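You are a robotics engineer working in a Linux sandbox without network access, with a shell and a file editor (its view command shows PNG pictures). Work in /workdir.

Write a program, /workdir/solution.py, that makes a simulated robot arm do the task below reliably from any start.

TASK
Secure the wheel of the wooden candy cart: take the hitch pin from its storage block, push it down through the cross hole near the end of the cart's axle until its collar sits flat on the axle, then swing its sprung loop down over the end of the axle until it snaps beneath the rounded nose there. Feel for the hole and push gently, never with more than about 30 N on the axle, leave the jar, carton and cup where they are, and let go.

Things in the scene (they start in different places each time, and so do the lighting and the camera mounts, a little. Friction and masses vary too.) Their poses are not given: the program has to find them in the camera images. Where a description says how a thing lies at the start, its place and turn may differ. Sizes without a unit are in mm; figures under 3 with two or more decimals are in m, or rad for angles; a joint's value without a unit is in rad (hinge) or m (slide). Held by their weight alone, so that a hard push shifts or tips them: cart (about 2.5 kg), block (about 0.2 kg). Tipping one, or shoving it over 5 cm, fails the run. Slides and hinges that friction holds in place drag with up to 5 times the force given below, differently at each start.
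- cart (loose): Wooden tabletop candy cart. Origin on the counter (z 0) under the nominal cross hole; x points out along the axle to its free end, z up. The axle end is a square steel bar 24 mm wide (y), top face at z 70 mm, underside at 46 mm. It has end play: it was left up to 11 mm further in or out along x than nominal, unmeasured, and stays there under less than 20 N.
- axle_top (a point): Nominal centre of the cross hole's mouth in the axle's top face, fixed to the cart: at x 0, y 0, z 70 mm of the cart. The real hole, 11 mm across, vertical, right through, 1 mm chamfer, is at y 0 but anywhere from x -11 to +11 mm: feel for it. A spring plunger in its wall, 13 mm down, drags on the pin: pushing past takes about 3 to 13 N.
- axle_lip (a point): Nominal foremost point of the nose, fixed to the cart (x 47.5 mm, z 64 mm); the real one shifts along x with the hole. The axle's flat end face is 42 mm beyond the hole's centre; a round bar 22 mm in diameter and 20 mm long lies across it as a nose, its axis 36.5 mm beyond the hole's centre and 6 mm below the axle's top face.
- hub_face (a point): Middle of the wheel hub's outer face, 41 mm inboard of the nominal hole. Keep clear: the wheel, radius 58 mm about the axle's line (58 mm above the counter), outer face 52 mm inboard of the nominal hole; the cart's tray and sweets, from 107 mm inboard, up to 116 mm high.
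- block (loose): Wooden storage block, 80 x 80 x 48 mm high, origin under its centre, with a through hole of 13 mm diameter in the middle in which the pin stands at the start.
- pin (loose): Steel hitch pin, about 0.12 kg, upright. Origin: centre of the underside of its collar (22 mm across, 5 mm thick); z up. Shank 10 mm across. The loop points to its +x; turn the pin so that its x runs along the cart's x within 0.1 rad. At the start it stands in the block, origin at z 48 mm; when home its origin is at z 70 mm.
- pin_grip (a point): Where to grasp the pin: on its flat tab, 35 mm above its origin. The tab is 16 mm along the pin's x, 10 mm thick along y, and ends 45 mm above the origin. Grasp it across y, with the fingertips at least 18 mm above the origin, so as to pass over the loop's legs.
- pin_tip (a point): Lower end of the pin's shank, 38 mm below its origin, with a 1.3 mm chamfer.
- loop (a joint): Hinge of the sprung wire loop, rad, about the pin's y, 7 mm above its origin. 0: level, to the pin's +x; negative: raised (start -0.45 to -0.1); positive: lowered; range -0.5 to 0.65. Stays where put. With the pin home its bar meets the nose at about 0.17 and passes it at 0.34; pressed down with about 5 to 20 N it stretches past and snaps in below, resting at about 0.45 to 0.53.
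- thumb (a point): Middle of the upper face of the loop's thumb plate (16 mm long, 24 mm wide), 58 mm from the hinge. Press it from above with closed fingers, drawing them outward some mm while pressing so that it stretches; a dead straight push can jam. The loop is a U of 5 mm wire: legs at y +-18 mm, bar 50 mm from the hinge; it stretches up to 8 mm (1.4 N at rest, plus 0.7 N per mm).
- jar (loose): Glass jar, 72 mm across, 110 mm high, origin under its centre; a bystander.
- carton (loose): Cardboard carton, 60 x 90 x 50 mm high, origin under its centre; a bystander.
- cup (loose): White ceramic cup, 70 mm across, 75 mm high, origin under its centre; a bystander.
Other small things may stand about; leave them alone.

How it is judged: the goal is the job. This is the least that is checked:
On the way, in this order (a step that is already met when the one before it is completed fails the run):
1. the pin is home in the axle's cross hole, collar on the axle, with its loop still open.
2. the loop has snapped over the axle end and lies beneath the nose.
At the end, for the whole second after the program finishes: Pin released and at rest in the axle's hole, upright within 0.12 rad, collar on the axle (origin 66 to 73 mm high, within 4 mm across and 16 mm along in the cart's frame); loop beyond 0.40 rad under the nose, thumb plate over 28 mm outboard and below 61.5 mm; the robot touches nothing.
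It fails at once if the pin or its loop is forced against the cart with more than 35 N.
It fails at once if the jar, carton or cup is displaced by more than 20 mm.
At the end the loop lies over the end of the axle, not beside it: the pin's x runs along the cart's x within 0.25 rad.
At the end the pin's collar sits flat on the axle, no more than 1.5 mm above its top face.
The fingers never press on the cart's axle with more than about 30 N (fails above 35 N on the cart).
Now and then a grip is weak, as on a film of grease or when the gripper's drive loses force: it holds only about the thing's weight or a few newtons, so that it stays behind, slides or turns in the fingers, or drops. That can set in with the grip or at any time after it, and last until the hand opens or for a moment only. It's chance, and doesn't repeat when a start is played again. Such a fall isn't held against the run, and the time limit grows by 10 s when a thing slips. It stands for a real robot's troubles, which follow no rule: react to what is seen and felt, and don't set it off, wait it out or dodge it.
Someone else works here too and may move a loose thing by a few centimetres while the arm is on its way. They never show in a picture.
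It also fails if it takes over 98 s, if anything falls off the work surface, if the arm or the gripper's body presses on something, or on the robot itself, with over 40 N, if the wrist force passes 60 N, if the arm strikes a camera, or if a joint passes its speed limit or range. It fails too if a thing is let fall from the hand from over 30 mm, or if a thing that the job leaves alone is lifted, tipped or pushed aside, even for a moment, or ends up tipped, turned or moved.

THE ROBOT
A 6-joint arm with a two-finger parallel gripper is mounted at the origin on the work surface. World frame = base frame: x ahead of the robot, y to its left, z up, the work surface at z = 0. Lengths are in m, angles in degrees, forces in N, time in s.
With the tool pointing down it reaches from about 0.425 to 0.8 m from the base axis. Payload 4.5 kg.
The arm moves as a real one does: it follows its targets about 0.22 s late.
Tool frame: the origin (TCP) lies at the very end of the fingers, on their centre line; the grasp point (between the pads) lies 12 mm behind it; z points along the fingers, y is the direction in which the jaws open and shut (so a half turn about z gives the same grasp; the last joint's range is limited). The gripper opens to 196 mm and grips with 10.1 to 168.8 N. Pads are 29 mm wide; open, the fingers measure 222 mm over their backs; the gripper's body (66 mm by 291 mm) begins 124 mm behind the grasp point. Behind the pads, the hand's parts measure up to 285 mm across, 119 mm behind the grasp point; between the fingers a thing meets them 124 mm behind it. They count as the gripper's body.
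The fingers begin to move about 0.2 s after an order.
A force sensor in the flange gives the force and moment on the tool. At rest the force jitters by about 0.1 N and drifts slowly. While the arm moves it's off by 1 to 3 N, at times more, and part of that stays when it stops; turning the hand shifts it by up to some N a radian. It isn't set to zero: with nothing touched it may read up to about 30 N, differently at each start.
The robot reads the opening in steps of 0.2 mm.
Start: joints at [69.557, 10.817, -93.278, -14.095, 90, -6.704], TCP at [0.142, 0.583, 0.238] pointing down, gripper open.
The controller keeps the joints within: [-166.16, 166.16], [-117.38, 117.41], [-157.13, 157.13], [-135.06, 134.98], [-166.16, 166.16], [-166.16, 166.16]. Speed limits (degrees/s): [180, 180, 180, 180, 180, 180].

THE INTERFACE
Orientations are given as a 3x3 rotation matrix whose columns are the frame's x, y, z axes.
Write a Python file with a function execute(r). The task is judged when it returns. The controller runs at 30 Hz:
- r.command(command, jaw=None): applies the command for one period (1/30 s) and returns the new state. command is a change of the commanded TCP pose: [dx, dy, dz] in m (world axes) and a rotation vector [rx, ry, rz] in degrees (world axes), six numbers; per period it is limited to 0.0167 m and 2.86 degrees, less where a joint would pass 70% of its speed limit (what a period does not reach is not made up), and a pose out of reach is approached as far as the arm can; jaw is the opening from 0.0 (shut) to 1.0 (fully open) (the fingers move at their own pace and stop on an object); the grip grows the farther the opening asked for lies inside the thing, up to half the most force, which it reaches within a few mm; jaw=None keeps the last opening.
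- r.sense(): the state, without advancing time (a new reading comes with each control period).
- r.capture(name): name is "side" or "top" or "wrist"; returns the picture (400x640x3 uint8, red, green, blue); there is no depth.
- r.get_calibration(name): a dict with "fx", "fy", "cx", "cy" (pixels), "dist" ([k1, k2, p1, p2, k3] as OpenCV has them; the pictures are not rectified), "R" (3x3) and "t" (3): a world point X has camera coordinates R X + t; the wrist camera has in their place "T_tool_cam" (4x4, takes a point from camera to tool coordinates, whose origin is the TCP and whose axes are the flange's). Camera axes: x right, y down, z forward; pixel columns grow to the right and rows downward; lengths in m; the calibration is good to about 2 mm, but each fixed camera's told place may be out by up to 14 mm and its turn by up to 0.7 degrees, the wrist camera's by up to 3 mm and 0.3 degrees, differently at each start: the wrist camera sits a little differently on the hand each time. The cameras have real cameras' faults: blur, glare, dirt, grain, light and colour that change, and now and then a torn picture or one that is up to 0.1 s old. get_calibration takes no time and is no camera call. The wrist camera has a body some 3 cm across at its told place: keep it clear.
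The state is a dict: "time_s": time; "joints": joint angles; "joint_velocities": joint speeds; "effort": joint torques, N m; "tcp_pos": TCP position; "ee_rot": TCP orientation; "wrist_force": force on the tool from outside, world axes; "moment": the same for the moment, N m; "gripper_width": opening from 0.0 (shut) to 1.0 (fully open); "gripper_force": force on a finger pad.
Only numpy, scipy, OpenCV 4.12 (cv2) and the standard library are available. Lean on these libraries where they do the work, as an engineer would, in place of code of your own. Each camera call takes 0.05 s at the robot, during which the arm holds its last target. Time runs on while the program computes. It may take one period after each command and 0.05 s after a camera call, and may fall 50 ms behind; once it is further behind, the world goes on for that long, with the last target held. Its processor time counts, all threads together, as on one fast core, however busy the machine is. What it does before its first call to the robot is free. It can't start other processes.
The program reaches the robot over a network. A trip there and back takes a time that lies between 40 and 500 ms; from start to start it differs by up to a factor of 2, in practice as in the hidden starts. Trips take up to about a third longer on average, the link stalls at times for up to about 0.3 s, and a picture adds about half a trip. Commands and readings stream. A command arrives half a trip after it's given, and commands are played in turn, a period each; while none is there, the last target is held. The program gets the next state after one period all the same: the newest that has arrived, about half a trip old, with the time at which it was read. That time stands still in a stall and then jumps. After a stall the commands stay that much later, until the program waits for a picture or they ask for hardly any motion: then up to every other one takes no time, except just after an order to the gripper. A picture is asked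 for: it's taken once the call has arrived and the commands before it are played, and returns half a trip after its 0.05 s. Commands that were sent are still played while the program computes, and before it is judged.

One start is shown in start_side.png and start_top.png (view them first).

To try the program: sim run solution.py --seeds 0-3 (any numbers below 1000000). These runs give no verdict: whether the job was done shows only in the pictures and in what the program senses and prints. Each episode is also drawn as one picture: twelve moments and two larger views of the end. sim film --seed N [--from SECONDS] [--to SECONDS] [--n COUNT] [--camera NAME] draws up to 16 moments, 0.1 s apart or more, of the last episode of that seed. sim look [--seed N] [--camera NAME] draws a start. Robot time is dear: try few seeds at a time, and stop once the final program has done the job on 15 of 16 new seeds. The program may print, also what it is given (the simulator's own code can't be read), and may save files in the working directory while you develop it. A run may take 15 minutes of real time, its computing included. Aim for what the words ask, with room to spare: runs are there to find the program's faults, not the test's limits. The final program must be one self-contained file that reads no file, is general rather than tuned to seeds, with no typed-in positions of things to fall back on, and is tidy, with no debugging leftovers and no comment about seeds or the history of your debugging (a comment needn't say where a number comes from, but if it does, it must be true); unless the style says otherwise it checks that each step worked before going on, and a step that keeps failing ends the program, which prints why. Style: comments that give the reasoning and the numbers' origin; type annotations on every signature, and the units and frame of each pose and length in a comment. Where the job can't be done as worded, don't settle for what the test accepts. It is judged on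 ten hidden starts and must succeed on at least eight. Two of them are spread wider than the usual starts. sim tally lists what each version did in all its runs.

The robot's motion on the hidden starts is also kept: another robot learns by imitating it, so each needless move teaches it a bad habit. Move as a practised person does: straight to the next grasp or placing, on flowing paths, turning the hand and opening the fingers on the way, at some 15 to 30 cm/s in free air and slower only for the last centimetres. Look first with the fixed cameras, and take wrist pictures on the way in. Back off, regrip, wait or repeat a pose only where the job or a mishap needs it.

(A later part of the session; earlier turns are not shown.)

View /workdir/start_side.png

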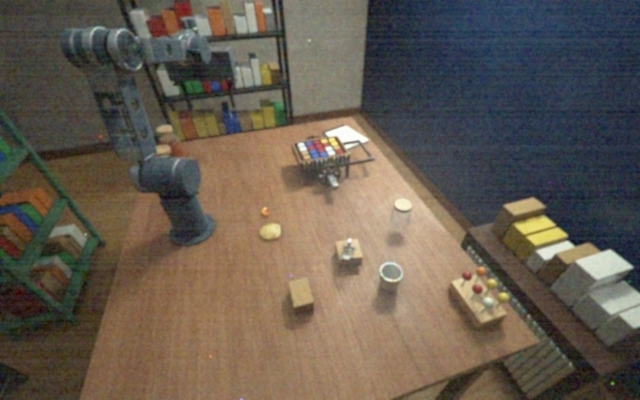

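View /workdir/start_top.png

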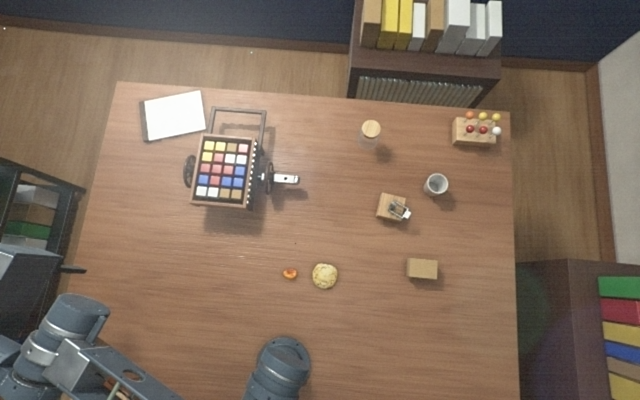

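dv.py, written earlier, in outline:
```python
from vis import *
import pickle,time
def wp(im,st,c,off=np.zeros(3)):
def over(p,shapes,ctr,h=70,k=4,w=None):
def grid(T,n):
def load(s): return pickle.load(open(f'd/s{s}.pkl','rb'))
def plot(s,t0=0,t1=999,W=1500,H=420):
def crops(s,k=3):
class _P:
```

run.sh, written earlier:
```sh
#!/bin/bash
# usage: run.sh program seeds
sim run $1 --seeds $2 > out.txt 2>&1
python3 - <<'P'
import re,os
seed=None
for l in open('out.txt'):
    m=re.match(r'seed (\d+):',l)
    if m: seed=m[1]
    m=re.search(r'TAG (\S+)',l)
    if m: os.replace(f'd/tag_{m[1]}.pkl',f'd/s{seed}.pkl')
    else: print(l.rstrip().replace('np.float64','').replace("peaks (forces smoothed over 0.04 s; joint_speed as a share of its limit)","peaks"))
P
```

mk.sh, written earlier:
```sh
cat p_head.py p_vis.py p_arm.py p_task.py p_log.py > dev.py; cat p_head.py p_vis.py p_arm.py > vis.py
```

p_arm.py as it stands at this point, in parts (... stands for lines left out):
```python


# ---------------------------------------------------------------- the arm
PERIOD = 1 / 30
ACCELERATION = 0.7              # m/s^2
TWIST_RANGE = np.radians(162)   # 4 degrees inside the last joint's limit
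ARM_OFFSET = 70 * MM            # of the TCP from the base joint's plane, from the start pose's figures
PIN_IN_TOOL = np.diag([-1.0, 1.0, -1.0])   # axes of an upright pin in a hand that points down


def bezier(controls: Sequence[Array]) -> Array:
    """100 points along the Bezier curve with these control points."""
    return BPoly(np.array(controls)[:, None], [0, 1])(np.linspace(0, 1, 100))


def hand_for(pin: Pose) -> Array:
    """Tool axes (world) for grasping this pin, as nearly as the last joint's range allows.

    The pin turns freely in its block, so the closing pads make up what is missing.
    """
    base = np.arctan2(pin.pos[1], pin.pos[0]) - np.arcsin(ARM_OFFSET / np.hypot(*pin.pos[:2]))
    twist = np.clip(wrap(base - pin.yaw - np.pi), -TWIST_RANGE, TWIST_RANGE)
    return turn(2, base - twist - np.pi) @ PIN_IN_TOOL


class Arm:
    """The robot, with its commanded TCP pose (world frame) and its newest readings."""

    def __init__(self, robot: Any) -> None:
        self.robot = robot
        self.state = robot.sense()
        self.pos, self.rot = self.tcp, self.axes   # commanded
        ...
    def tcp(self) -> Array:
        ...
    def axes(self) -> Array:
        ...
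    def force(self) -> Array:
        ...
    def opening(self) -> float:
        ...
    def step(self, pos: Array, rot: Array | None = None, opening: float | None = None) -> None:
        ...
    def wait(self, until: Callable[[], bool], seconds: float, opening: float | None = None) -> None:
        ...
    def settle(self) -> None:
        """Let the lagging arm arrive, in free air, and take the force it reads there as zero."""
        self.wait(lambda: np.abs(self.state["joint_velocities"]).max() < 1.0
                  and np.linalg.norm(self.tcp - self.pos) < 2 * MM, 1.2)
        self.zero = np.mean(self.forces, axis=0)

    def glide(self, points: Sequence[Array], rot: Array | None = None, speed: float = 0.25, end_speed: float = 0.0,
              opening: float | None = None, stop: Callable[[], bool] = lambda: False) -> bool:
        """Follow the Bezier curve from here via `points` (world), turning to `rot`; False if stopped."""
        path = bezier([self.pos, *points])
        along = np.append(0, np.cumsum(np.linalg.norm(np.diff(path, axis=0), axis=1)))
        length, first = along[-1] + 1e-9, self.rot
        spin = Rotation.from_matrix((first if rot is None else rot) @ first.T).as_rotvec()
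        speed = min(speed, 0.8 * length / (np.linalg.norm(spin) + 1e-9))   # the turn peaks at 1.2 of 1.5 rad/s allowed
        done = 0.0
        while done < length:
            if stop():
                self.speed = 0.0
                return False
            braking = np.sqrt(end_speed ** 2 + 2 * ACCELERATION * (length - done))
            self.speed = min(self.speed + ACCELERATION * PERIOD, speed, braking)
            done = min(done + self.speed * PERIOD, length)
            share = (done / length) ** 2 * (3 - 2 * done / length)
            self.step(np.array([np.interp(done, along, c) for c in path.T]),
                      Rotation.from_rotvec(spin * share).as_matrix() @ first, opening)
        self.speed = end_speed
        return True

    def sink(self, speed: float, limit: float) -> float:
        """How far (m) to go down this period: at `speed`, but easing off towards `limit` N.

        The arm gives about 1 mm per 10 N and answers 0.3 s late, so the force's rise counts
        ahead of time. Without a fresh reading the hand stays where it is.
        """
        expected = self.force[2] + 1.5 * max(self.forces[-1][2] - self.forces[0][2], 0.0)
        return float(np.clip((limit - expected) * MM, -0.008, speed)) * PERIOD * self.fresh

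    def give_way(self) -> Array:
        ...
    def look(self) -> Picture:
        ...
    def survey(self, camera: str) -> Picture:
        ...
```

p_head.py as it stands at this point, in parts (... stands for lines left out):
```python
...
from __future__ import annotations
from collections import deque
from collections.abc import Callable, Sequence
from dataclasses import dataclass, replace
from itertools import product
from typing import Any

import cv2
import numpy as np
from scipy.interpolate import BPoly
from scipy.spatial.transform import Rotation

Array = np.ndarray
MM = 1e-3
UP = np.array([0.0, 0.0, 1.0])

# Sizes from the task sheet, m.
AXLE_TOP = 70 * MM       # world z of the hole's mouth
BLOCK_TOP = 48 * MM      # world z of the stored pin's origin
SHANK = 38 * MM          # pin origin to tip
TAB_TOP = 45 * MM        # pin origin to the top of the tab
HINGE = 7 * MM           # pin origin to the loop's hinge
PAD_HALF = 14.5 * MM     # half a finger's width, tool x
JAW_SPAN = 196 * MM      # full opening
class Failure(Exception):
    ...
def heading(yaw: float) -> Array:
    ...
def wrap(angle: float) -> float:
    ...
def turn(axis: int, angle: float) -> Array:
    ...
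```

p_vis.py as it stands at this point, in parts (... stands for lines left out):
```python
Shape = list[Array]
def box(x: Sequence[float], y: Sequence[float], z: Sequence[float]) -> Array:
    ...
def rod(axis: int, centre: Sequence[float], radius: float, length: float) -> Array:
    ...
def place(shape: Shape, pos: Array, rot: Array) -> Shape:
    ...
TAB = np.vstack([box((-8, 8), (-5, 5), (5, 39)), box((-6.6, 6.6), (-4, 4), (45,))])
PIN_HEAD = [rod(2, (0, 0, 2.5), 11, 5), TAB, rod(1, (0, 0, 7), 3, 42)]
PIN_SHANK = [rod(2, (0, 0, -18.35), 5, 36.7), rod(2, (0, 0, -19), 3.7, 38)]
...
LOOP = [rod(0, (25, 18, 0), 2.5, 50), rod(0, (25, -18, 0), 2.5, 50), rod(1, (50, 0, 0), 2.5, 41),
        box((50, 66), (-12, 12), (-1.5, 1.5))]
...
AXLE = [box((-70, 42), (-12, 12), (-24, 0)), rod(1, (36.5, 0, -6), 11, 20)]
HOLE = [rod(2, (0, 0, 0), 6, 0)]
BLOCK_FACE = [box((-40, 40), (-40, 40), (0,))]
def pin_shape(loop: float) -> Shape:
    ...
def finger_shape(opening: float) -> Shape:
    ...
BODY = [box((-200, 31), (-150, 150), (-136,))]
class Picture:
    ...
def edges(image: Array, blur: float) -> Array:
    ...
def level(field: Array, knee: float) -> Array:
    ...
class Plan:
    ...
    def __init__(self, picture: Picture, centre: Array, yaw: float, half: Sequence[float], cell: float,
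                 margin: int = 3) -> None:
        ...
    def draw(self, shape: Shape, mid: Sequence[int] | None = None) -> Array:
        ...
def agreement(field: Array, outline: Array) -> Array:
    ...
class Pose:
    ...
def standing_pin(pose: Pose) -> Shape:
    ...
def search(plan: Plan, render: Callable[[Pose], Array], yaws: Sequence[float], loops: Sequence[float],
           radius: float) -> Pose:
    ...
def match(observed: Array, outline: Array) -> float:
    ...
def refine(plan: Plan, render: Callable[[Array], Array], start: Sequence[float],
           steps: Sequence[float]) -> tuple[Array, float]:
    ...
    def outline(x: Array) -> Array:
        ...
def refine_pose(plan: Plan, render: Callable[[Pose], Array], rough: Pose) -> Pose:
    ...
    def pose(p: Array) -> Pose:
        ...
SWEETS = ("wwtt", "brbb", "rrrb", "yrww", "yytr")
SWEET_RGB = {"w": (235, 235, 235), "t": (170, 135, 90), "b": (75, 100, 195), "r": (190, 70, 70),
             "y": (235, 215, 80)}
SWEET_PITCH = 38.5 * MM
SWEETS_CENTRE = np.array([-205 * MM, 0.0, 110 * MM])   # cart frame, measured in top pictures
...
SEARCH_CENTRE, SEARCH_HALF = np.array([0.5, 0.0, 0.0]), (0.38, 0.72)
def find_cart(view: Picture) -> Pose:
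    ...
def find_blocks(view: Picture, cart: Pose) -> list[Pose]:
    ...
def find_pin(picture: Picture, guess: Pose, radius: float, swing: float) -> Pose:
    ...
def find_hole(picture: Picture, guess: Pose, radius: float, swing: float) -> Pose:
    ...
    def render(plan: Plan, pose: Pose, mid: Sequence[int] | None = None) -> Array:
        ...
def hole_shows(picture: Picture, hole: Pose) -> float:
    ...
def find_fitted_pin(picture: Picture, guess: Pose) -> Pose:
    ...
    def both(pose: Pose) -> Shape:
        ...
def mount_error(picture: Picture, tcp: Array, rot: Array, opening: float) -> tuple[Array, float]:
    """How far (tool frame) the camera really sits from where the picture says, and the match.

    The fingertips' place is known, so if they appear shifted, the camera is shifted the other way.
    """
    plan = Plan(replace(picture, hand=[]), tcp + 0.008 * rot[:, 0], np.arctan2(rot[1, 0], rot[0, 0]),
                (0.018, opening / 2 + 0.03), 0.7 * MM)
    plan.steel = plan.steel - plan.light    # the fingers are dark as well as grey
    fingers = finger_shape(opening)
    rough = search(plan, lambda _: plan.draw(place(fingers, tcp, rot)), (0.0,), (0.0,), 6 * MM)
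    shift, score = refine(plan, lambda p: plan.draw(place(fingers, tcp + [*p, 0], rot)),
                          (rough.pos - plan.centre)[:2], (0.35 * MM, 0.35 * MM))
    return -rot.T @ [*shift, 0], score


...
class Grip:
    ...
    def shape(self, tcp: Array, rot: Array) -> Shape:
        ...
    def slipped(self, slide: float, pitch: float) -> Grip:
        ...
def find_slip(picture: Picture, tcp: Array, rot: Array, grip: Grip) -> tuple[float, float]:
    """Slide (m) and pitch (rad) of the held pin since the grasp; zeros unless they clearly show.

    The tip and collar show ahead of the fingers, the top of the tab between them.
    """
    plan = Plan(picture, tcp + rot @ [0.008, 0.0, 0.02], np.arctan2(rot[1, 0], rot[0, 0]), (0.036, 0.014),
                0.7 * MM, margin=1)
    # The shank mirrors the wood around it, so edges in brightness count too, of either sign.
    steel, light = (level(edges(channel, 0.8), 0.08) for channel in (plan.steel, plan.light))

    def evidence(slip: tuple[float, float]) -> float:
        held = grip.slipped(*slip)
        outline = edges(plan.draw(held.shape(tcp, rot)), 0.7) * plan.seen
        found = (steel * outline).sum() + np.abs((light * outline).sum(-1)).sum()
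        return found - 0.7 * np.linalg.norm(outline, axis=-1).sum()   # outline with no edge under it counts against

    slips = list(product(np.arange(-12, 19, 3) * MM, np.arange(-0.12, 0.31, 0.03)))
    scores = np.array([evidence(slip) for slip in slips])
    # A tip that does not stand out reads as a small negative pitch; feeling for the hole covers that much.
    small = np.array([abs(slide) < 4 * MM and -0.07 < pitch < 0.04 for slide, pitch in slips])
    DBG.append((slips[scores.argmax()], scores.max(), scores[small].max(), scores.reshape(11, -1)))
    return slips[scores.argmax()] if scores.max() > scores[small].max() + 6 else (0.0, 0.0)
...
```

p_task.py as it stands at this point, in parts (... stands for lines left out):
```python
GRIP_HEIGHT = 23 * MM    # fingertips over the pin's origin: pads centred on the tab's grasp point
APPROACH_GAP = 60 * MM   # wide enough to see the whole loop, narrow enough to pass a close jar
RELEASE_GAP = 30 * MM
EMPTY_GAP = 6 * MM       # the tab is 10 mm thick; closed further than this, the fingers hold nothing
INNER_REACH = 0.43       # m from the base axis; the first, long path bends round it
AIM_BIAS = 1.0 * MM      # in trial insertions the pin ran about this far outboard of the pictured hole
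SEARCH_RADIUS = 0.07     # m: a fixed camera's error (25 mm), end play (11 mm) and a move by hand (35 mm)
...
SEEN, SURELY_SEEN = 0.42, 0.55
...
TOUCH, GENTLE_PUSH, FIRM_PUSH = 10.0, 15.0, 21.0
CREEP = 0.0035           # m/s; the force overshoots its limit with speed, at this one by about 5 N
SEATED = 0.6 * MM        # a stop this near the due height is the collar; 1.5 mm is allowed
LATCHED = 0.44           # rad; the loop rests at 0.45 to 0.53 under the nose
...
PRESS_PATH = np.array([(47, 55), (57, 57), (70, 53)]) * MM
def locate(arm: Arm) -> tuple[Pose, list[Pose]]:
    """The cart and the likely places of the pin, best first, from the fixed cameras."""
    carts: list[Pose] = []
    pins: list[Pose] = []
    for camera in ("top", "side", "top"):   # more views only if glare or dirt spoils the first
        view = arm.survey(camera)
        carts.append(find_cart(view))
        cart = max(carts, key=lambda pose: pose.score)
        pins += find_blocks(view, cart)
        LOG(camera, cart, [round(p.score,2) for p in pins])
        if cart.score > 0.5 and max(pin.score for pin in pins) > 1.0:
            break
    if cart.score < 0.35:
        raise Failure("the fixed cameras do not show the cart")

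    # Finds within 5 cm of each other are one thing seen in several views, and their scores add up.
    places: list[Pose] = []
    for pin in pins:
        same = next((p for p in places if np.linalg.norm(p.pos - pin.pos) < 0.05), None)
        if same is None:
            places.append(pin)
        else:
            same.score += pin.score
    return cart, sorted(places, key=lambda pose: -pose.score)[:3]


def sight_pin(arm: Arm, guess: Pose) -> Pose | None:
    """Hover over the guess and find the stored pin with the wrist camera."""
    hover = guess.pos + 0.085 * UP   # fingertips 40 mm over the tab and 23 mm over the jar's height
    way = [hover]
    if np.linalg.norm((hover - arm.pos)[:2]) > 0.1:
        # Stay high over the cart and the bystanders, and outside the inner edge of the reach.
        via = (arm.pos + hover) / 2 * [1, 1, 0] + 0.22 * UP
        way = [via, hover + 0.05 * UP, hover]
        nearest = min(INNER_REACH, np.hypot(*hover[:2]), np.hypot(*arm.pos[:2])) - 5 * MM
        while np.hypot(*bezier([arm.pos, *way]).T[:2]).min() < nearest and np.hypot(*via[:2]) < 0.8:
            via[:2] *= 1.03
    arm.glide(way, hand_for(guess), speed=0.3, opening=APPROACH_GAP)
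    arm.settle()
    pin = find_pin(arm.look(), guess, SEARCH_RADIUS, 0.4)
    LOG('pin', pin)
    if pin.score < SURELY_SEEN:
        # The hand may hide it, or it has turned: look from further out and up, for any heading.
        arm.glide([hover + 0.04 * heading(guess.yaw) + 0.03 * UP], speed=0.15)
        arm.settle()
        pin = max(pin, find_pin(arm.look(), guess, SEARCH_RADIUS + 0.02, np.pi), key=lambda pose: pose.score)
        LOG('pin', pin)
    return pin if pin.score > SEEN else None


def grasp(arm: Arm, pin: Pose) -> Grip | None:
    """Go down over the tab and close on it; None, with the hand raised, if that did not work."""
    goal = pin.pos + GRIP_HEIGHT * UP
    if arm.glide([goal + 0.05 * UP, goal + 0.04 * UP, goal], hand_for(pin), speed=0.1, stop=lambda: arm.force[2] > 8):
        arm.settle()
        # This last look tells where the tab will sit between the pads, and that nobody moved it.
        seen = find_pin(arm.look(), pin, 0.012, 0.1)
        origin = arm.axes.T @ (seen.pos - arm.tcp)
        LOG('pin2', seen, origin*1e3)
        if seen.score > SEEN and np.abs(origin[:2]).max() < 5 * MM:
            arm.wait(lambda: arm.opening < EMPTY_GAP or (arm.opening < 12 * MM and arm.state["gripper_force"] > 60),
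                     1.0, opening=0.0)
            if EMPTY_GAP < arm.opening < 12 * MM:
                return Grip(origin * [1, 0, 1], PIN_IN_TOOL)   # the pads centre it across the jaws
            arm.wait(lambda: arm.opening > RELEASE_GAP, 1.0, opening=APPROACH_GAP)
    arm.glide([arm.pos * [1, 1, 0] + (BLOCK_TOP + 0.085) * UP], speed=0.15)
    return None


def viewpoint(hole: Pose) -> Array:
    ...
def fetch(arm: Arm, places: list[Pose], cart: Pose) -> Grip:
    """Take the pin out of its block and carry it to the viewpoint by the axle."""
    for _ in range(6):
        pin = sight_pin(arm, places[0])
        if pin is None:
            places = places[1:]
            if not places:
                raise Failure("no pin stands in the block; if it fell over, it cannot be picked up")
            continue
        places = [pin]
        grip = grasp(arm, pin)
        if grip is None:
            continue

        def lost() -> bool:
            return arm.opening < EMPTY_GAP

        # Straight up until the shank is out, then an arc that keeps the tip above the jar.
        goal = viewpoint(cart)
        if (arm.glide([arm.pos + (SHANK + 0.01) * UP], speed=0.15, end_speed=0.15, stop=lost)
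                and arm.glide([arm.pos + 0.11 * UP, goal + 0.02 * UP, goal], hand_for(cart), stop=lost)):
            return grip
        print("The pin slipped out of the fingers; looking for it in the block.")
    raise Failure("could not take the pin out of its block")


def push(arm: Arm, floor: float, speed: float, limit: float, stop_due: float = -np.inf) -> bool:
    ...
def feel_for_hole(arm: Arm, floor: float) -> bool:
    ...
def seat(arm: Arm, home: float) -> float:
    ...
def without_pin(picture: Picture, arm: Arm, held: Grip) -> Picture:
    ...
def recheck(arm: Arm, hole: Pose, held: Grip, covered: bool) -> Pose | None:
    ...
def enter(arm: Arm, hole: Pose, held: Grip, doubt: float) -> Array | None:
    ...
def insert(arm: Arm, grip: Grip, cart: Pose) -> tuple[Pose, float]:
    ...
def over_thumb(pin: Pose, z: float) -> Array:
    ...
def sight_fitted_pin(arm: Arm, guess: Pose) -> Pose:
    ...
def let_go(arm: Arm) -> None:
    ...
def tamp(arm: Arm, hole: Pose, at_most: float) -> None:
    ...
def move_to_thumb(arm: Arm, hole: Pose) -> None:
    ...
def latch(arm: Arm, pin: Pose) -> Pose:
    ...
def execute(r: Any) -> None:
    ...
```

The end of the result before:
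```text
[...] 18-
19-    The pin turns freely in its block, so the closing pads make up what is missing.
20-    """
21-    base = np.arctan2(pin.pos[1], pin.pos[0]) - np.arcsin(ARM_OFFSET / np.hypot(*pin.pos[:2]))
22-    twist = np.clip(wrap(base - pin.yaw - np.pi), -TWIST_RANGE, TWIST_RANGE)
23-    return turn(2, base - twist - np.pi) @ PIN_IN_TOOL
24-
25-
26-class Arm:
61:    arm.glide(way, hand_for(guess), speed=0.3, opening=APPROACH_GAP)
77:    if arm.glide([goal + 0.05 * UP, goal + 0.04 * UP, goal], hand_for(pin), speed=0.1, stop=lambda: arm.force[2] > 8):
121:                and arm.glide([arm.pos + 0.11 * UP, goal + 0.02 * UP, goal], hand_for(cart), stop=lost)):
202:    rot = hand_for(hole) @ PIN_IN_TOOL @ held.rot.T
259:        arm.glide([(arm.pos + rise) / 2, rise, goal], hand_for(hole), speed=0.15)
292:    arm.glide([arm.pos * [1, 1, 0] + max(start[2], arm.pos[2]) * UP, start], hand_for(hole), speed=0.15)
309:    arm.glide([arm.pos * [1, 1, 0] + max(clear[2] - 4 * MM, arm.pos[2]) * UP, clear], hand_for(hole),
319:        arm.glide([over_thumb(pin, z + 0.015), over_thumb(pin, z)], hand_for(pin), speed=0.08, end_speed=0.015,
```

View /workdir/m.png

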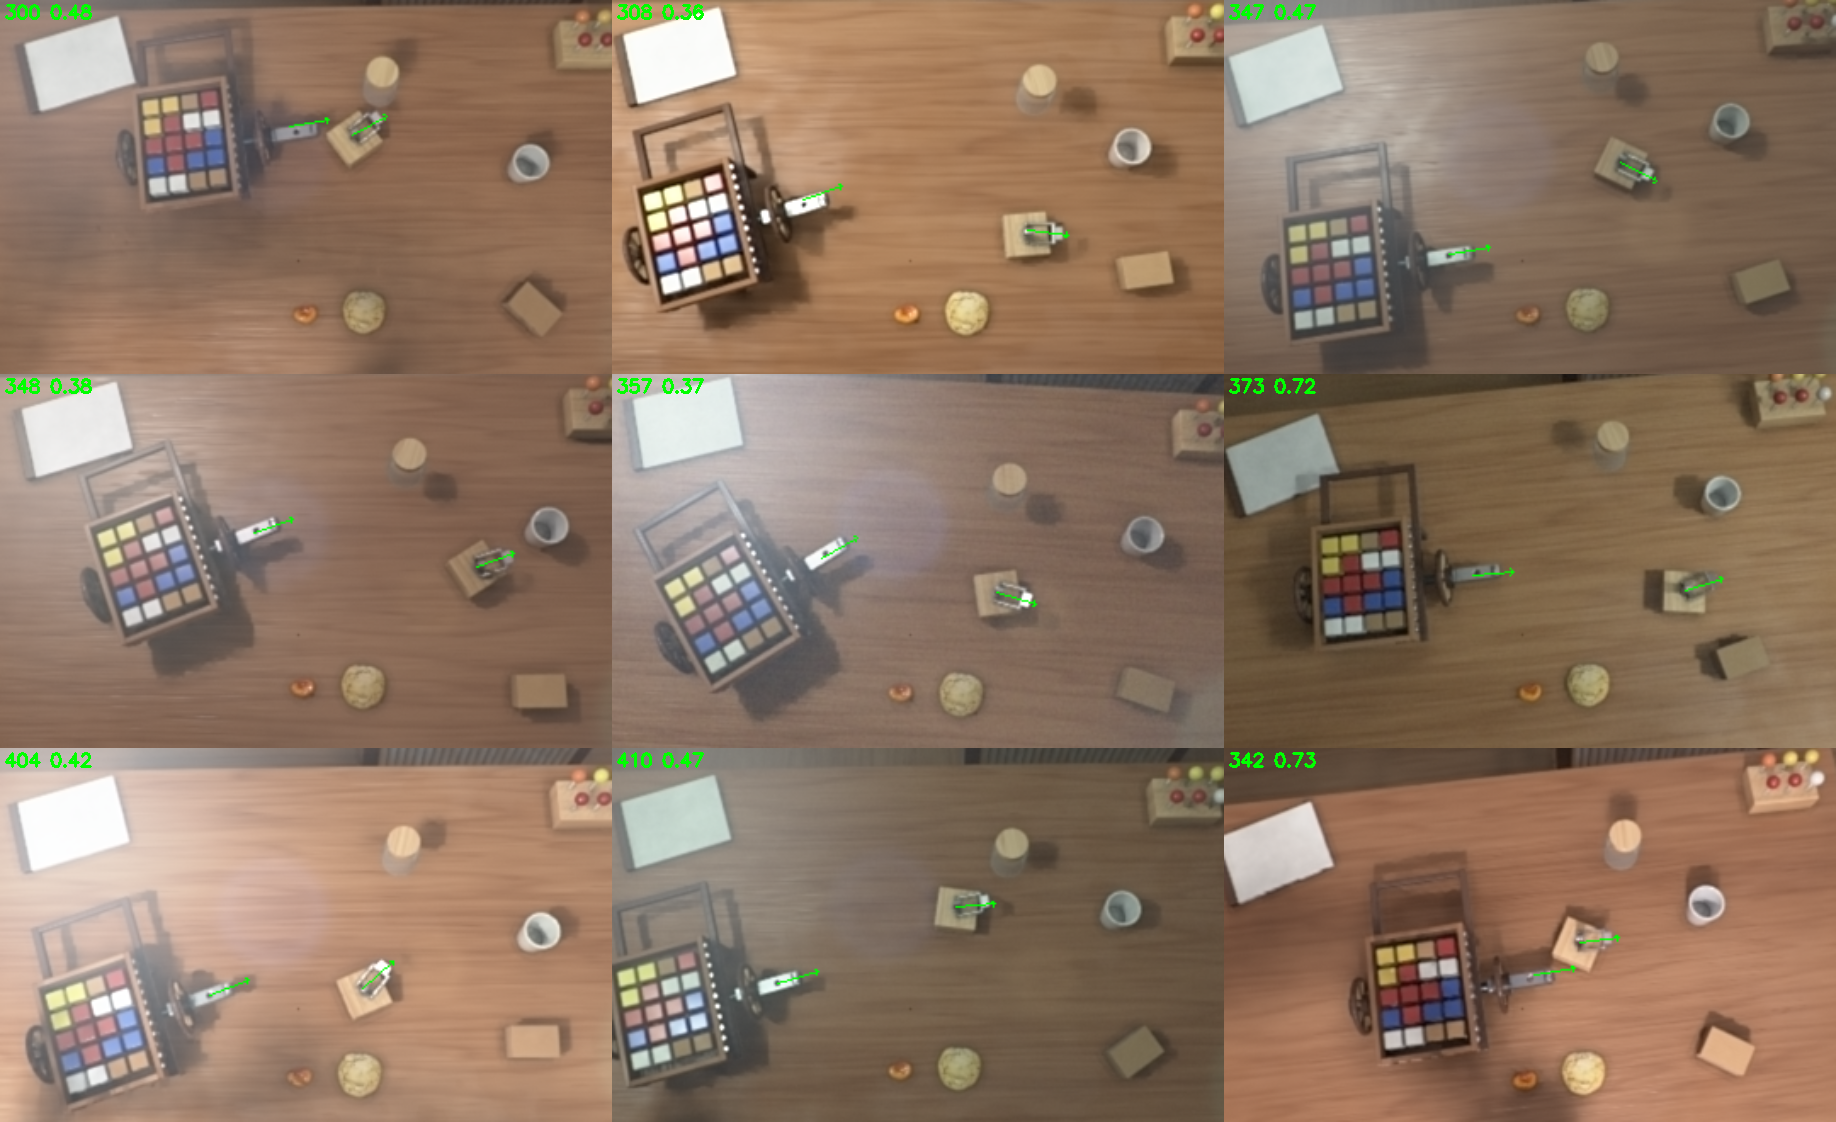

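```bash
cd /workdir; python3 - <<'E'
def rep(a,b):
    global s
    assert s.count(a)==1,a
    s=s.replace(a,b)
s=open('p_arm.py').read()
rep("TWIST_RANGE = np.radians(162)   # 4 degrees inside the last joint's limit",
"""TURN_RATE = 1.35                # rad/s; the controller allows 1.5
TWIST_RANGE = np.radians(164)   # 2 degrees inside the last joint's limit
SKEW = np.radians(45)""")
a=s.index("def hand_for("); b=s.index("class Arm:")
s=s[:a]+'''def base_angle(pos: Array) -> Array:
    """Angle of the base joint for TCP positions (..., 3; world) with the hand pointing down."""
    return np.arctan2(pos[..., 1], pos[..., 0]) - np.arcsin(ARM_OFFSET / np.hypot(pos[..., 0], pos[..., 1]))


def yaw_of(rot: Array) -> float:
    """Heading of a frame's x axis in the world."""
    return float(np.arctan2(rot[1, 0], rot[0, 0]))


def hand_for(pin: Pose) -> Array:
    """Tool axes (world) that line the jaws up with this pin, or with a pin in this hole."""
    return turn(2, pin.yaw) @ PIN_IN_TOOL


def reachable_twist(now: float, wanted: float) -> float:
    """The last joint's angle for `wanted`: the short way round from `now` if that ends within SKEW of it."""
    twist = now + wrap(wanted - now)
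    if abs(twist) > TWIST_RANGE + SKEW:
        twist = wrap(twist)
    return float(np.clip(twist, -TWIST_RANGE, TWIST_RANGE))


'''+s[b:]
a=s.index('        """Follow the Bezier curve from here'); b=s.index("    def sink(")
s=s[:a]+'''        """Follow the Bezier curve from here via `points` (world), turning to `rot`; False if stopped.

        The turn is planned in the last joint's own angle, so that it never runs into its limit.
        """
        path = bezier([self.pos, *points])
        rot = self.rot if rot is None else rot
        strides = np.linalg.norm(np.diff(path, axis=0), axis=1) + 1e-9
        share = np.append(0, np.cumsum(strides)) / strides.sum()
        share = share ** 2 * (3 - 2 * share)   # the turn starts and ends softly
        base = base_angle(path)
        twist = wrap(base[0] - yaw_of(self.rot))
        yaws = base - twist - share * (reachable_twist(twist, base[-1] - yaw_of(rot)) - twist)
        tilt = Slerp([0, 1], Rotation.from_matrix([turn(2, -yaw_of(r)) @ r for r in (self.rot, rot)]))
        # Turning counts as distance, so the hand slows wherever the turn could not keep up.
        along = np.append(0, np.cumsum(np.maximum(strides, np.abs(np.diff(yaws)) * speed / TURN_RATE)))
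        done = 0.0
        while done < along[-1]:
            if stop():
                self.speed = 0.0
                return False
            braking = np.sqrt(end_speed ** 2 + 2 * ACCELERATION * (along[-1] - done))
            self.speed = min(self.speed + ACCELERATION * PERIOD, speed, braking)
            done = min(done + self.speed * PERIOD, along[-1])
            *pos, yaw, part = (np.interp(done, along, column) for column in (*path.T, yaws, share))
            self.step(np.array(pos), turn(2, yaw) @ tilt(np.clip(part, 0, 1)).as_matrix(), opening)
        self.speed = end_speed
        return True

'''+s[b:]
rep('''        self.zero = np.mean(self.forces, axis=0)
''','''        if np.linalg.norm(self.tcp - self.pos) > 10 * MM:
            raise Failure("the arm does not reach its target")
        self.zero = np.mean(self.forces, axis=0)
''')
open('p_arm.py','w').write(s)
s=open('p_head.py').read(); rep("import Rotation","import Rotation, Slerp"); open('p_head.py','w').write(s)
s=open('p_vis.py').read(); s=s.replace("np.arctan2(rot[1, 0], rot[0, 0])","yaw_of(rot)"); open('p_vis.py','w').write(s)
s=open('p_arm.py').read(); a=s.index("def yaw_of("); b=s.index("def hand_for("); f=s[a:b]; open('p_arm.py','w').write(s[:a]+s[b:])
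s=open('p_head.py').read(); rep("def wrap(",f+"def wrap("); open('p_head.py','w').write(s)
s=open('p_task.py').read()
rep("cart.score < 0.35","cart.score < 0.25")
rep("            if EMPTY_GAP < arm.opening < 12 * MM:","            LOG('closed', arm.opening*1e3, 'skew', np.degrees(wrap(yaw_of(arm.axes)+np.pi-seen.yaw)), arm.state['joints'][5], arm.force)\n            if EMPTY_GAP < arm.opening < 12 * MM:")
open('p_task.py','w').write(s)
E
sh mk.sh; ./run.sh dev.py 202,208,319,407 | grep -vE "drawn|printed|mount|press |there"
```

```text
seed 202: ran (31.84 s, 0.26 s of it while the program computed)
  peaks: {'wrist_N': 24.56, 'joint_speed': 0.48}
    0.2 top [446.6 14.2 yaw -65.0 loop 0.00 sc 0.69] [1.39, 0.76, 0.78]
    4.0 pin [458.0 -122.0 yaw -21.5 loop -0.18 sc 0.90]
    5.4 pin2 [457.9 -122.1 yaw -21.3 loop -0.17 sc 0.86] [ 0.1 -0.3 23.6]
    5.9 closed 9.462 skew -18.091 -164.008 [ 0.8 -0.9 -0.7]
    7.8 slip 0.009 0.000 ((0.009 0.000) 66.725 59.463)
    7.8 hole [438.4 9.0 yaw -65.7 loop 0.00 sc 0.89] 0.890
    The pin has slid 9 mm and turned 0.00 rad in the fingers; allowing for it.
    12.5 mouth False [ 0.  -0.3  1.6] [ 0.1  0.1 -9.6]
    The push ended at 21 N with the hand -9.5 mm from its due height.
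    19.9 err [ 2.9  0.3 -9.5]
    25.0 tamp -0.197 [-6.8  0.5 22.7]
    26.4 fitted [438.5 8.8 yaw -66.5 loop -0.18 sc 0.94] [-1.7  2.8  0. ]
    30.5 fitted [438.6 8.6 yaw -66.0 loop 0.51 sc 0.89] [ 0.  -0.2  0. ]
    Done: the pin is home, -0.00 rad off the axle's line, with its loop at 0.51 rad.
seed 208: ran (28.14 s, 0.16 s of it while the program computed)
  peaks: {'wrist_N': 19.66, 'joint_speed': 0.42}
    0.3 top [620.1 17.4 yaw -70.0 loop 0.00 sc 0.76] [1.2, 0.8, 0.72]
    5.1 pin [603.6 -159.5 yaw -11.7 loop -0.13 sc 0.91]
    6.5 pin2 [603.9 -159.4 yaw -11.7 loop -0.14 sc 0.91] [-0.1 -0.  23.6]
    7.1 closed 9.462 skew 6.461 164.016 [ 0.7 -0.1 -0.4]
    12.4 slip 0.000 0.000 ((0.000 -0.030) 46.770 46.770)
    12.4 hole [622.3 21.2 yaw -71.8 loop 0.00 sc 0.90] 0.914
    15.7 mouth False [ 0.2 -0.2  0.6] [ 0.1  0.1 -3.7]
    The push ended at 18 N with the hand -0.6 mm from its due height.
    21.0 err [ 1.2  0.2 -0.6]
    22.7 fitted [622.4 20.6 yaw -72.4 loop -0.10 sc 0.92] [-0.7  1.1  0. ]
    26.8 fitted [622.2 20.4 yaw -71.7 loop 0.50 sc 0.87] [-0.2 -0.1  0. ]
    Done: the pin is home, +0.00 rad off the axle's line, with its loop at 0.50 rad.
seed 319: ran (23.78 s, 0.22 s of it while the program computed)
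  peaks: {'wrist_N': 20.77, 'joint_speed': 0.43}; upsets: ['cart was moved 15 mm at 2.7 s']
    0.2 top [445.6 18.1 yaw -80.0 loop 0.00 sc 0.77] [1.17, 0.75, 0.61]
    4.4 pin [377.7 -202.8 yaw -35.8 loop -0.31 sc 0.88]
    5.8 pin2 [377.6 -202.6 yaw -35.9 loop -0.22 sc 0.84] [ 0.2 -0.  23.6]
    6.3 closed 9.647 skew -17.691 -164.007 [0.3 3.7 6.4]
    8.5 slip 0.000 0.000 ((0.003 -0.030) 55.170 55.170)
    8.5 hole [455.4 21.4 yaw -80.8 loop 0.00 sc 0.91] 0.842
    11.7 mouth False [ 0.2 -0.1  0.1] [ 0.1  0.1 -3.7]
    The push ended at 19 N with the hand -0.4 mm from its due height.
    16.8 err [ 1.1  0.9 -0.4]
    18.4 fitted [455.5 21.5 yaw -82.0 loop -0.18 sc 0.90] [-1.3  1.6  0. ]
    22.4 fitted [455.6 20.4 yaw -81.3 loop 0.52 sc 0.87] [ 0.1 -1.1  0. ]
    Done: the pin is home, -0.01 rad off the axle's line, with its loop at 0.52 rad.
seed 407: ran (30.69 s, 0.15 s of it while the program computed)
  peaks: {'wrist_N': 19.68, 'joint_speed': 0.4}
    0.2 top [563.1 -38.0 yaw -75.0 loop 0.00 sc 0.76] [1.2, 0.77, 0.51]
    5.2 pin [357.5 -284.5 yaw -36.1 loop -0.24 sc 0.89]
    6.6 pin2 [357.9 -284.5 yaw -36.4 loop -0.23 sc 0.88] [-0.3  0.1 23.6]
    7.1 closed 9.647 skew 5.074 164.013 [-1.5 -0.6  1.2]
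    12.6 slip 0.000 0.000 ((0.003 0.000) 58.587 58.587)
    12.6 hole [560.7 -31.7 yaw -72.2 loop 0.00 sc 0.89] 0.918
    15.8 mouth False [-0.1  0.3  0.2] [ 0.1  0.1 -3.7]
    The push ended at 19 N with the hand -10.5 mm from its due height.
    23.7 err [  0.1   0.2 -10.5]
    25.4 fitted [560.6 -31.7 yaw -72.2 loop -0.20 sc 0.91] [-0.7  0.6  0. ]
    29.4 fitted [560.6 -31.8 yaw -72.1 loop 0.51 sc 0.86] [-0.1 -0.1  0. ]
    Done: the pin is home, +0.00 rad off the axle's line, with its loop at 0.51 rad.
4 run
```

```bash
cd /workdir; python3 - <<'E'
from dv import *
for s in (202,319):
    log,_=load(s); g=[(round(l[0]['time_s'],1),round(l[0]['gripper_force']),round(l[0]['gripper_width']*196,1)) for l in log if 5<l[0]['time_s']<22]
    print(s,[b for a,b in zip(g,g[1:]) if abs(a[1]-b[1])>3])
def cr(s): return [cv2.resize(p[0][180:290,255:345,::-1],None,fx=4,fy=4,interpolation=cv2.INTER_CUBIC) for p in load(s)[1] if p[3]=='wrist'][1:5]
cv2.imwrite('m.png',grid(cr(202)+cr(319),4))
def rep(a,b):
    global s
    assert s.count(a)==1,a
    s=s.replace(a,b)
s=open('p_arm.py').read()
rep('''class Arm:''','''def grasp_axes(pin: Pose, cart: Pose) -> Array:
    """Tool axes (world) for taking the stored pin that leave the shortest turn to the cart."""
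    base = base_angle(pin.pos)
    twist = reachable_twist(wrap(base_angle(cart.pos) - yaw_of(hand_for(cart))), base - yaw_of(hand_for(pin)))
    return turn(2, base - twist - np.pi) @ PIN_IN_TOOL


class Arm:''')
open('p_arm.py','w').write(s)
s=open('p_task.py').read()
rep("def sight_pin(arm: Arm, guess: Pose)","def sight_pin(arm: Arm, guess: Pose, cart: Pose)")
rep("arm.glide(way, hand_for(guess),","arm.glide(way, grasp_axes(guess, cart),")
rep("sight_pin(arm, places[0])","sight_pin(arm, places[0], cart)")
open('p_task.py','w').write(s)
E
sh mk.sh; ./run.sh dev.py 206,208,209,407 | grep -vE "drawn|printed|mount|press |there| top | pin \["
```

View /workdir/m.png

```text
202 [(5.9, 35, 12.6), (5.9, 85, 9.5), (20.2, 0, 11.1)]
319 [(6.3, 79, 9.6), (6.4, 84, 9.5), (17.0, 14, 9.8), (17.1, 0, 13.2)]
seed 206: ran (27.42 s, 0.3 s of it while the program computed)
  peaks: {'wrist_N': 20.82, 'joint_speed': 0.4}; upsets: ['cart was moved 22 mm at 9.4 s']
    6.1 pin2 [610.3 -261.0 yaw -28.7 loop -0.31 sc 0.86] [ 0.3 -0.4 23.7]
    6.6 closed 9.647 skew -16.520 -164.002 [0.8 2.2 2.1]
    9.0 slip 0.000 0.000 ((0.006 -0.030) 54.688 52.943)
    9.0 hole [670.1 33.6 yaw -79.0 loop 0.00 sc 0.88] 0.899
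    The axle has moved; looking again.
    11.7 slip 0.000 0.000 ((0.006 -0.030) 56.923 54.855)
    11.7 hole [662.0 53.3 yaw -79.2 loop 0.00 sc 0.86] 0.945
    15.1 mouth False [ 0.9 -0.3  0.6] [ 0.1  0.2 -3.6]
    The push ended at 18 N with the hand -0.6 mm from its due height.
    20.4 err [ 1.3  0.8 -0.6]
    22.1 fitted [662.2 54.4 yaw -79.8 loop -0.23 sc 0.91] [-1.2  2.1  0. ]
    26.1 fitted [662.3 53.5 yaw -79.6 loop 0.52 sc 0.85] [ 0.1 -0.9  0. ]
    Done: the pin is home, -0.01 rad off the axle's line, with its loop at 0.52 rad.
seed 208: ran (28.64 s, 0.17 s of it while the program computed)
  peaks: {'wrist_N': 19.85, 'joint_speed': 0.46}
    5.7 pin2 [603.6 -160.0 yaw -11.2 loop -0.14 sc 0.86] [-0.1  0.  23.6]
    6.7 closed 12.616 skew -26.079 -164.007 [-0.1  0.   0.1]
    9.8 pin2 [603.2 -159.6 yaw -20.6 loop -0.15 sc 0.87] [ 0.1  0.  23.6]
    10.4 closed 9.462 skew -16.657 -164.008 [ 0.5 -0.3 -0.8]
    12.4 slip 0.000 0.000 ((0.006 -0.030) 54.149 53.912)
    12.4 hole [622.3 21.5 yaw -71.6 loop 0.00 sc 0.90] 0.912
    16.1 mouth False [ 2.3 -3.4  2. ] [ 0.  -0.5 -3.5]
    The push ended at 18 N with the hand -0.6 mm from its due height.
    21.4 err [ 2.8  0.2 -0.6]
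    23.2 fitted [622.5 20.8 yaw -73.1 loop -0.14 sc 0.92] [-1.1  2.6  0. ]
    27.2 fitted [622.1 21.1 yaw -72.1 loop 0.49 sc 0.86] [-0.4  0.3  0. ]
    Done: the pin is home, -0.01 rad off the axle's line, with its loop at 0.49 rad.
seed 209: ran (26.27 s, 0.68 s of it while the program computed)
  peaks: {'wrist_N': 20.74, 'joint_speed': 0.54}
    5.6 pin2 [534.1 -145.0 yaw -19.3 loop -0.18 sc 0.84] [-0.4  0.6 23.6]
    6.1 closed 9.647 skew -19.180 -164.005 [-2.3  1.2  5. ]
    8.3 slip -0.009 -0.090 ((-0.009 -0.090) 37.119 29.797)
    8.3 hole [561.8 85.1 yaw -91.0 loop 0.00 sc 0.82] 0.893
    The pin has slid -9 mm and turned -0.09 rad in the fingers; allowing for it.
    11.3 mouth True [-6.2 -2.  13.7] [0.9 0.1 7.6]
    The push ended at 20 N with the hand +21.8 mm from its due height.
    23.2 slip -0.009 -0.120 ((-0.009 -0.120) 6.164 -8.992)
    23.2 hole [556.6 43.2 yaw -86.6 loop 0.00 sc 0.32] 0.202
    24.2 slip -0.012 -0.120 ((-0.012 -0.120) 6.107 -12.839)
    24.3 hole [560.4 21.7 yaw -90.8 loop 0.00 sc 0.25] -0.128
    24.6 slip -0.012 -0.120 ((-0.012 -0.120) 6.626 -12.121)
    24.6 hole [560.6 21.5 yaw -91.3 loop 0.00 sc 0.26] -0.121
    24.9 slip -0.012 -0.120 ((-0.012 -0.120) 6.669 -14.373)
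    24.9 hole [560.6 21.8 yaw -91.2 loop 0.00 sc 0.26] -0.131
    Stopped: could not get the pin into the axle's hole.
seed 407: ran (32.47 s, 0.33 s of it while the program computed)
  peaks: {'wrist_N': 18.27, 'joint_speed': 0.39}
    6.1 pin2 [357.3 -284.8 yaw -37.0 loop -0.16 sc 0.80] [ 0.3 -0.3 23.6]
    7.1 closed 12.987 skew -26.343 -164.006 [-0.   0.3  0.1]
    10.1 pin2 [357.4 -284.9 yaw -41.0 loop -0.07 sc 0.80] [ 0.3 -0.5 23.6]
    11.1 closed 12.245 skew -22.335 -164.006 [ 0.1  0.  -0.1]
    14.1 pin2 [358.6 -284.9 yaw -52.6 loop -0.24 sc 0.83] [ 0.  -0.6 23.6]
    14.7 closed 9.647 skew -10.555 -164.003 [-0.3  0.6  1.1]
    17.2 slip 0.000 0.000 ((0.006 -0.030) 53.902 53.139)
    17.2 hole [560.9 -31.7 yaw -72.1 loop 0.00 sc 0.90] 0.912
    20.5 mouth False [ 0.  -1.8  1.6] [ 0.1 -0.1 -3.6]
    The push ended at 18 N with the hand -0.5 mm from its due height.
    25.6 err [ 1.7 -0.  -0.5]
    27.2 fitted [560.6 -31.7 yaw -72.7 loop -0.21 sc 0.92] [-1.1  2.   0. ]
    31.1 fitted [560.6 -32.1 yaw -72.6 loop 0.51 sc 0.87] [ 0.  -0.3  0. ]
    Done: the pin is home, -0.01 rad off the axle's line, with its loop at 0.51 rad.
4 run
```

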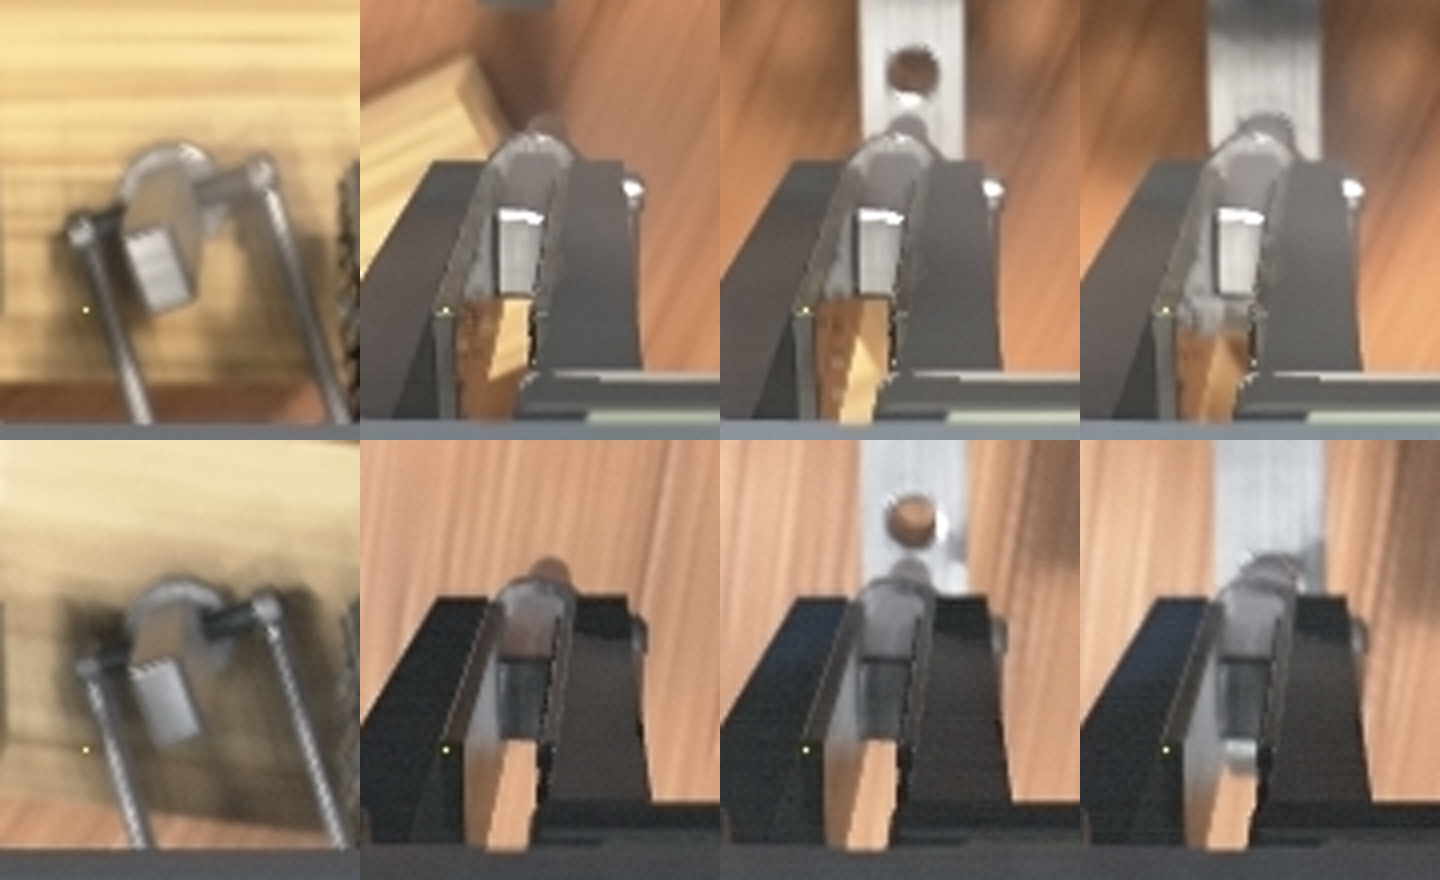

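```bash
cd /workdir; python3 - <<'E'
from dv import *
log,_=load(209); g=[(round(l[0]['time_s'],1),round(l[0]['gripper_force']),round(l[0]['gripper_width']*196,1)) for l in log if 5<l[0]['time_s']<26]
print([b for a,b in zip(g,g[1:]) if abs(a[1]-b[1])>3])
def cr(s): return [cv2.resize(p[0][90:290,225:385,::-1],None,fx=2.4,fy=2.4,interpolation=cv2.INTER_CUBIC) for p in load(s)[1] if p[3]=='wrist'][1:6]
cv2.imwrite('m.png',np.vstack([grid(cr(209),5),plot(209,5,W=1920)]))
E
cp $(ls -t pics/film_*_209.png | head -1) m2.png
```

View /workdir/m.png

View /workdir/m2.png

```text
[(6.1, 69, 9.6), (6.1, 84, 9.5)]
```

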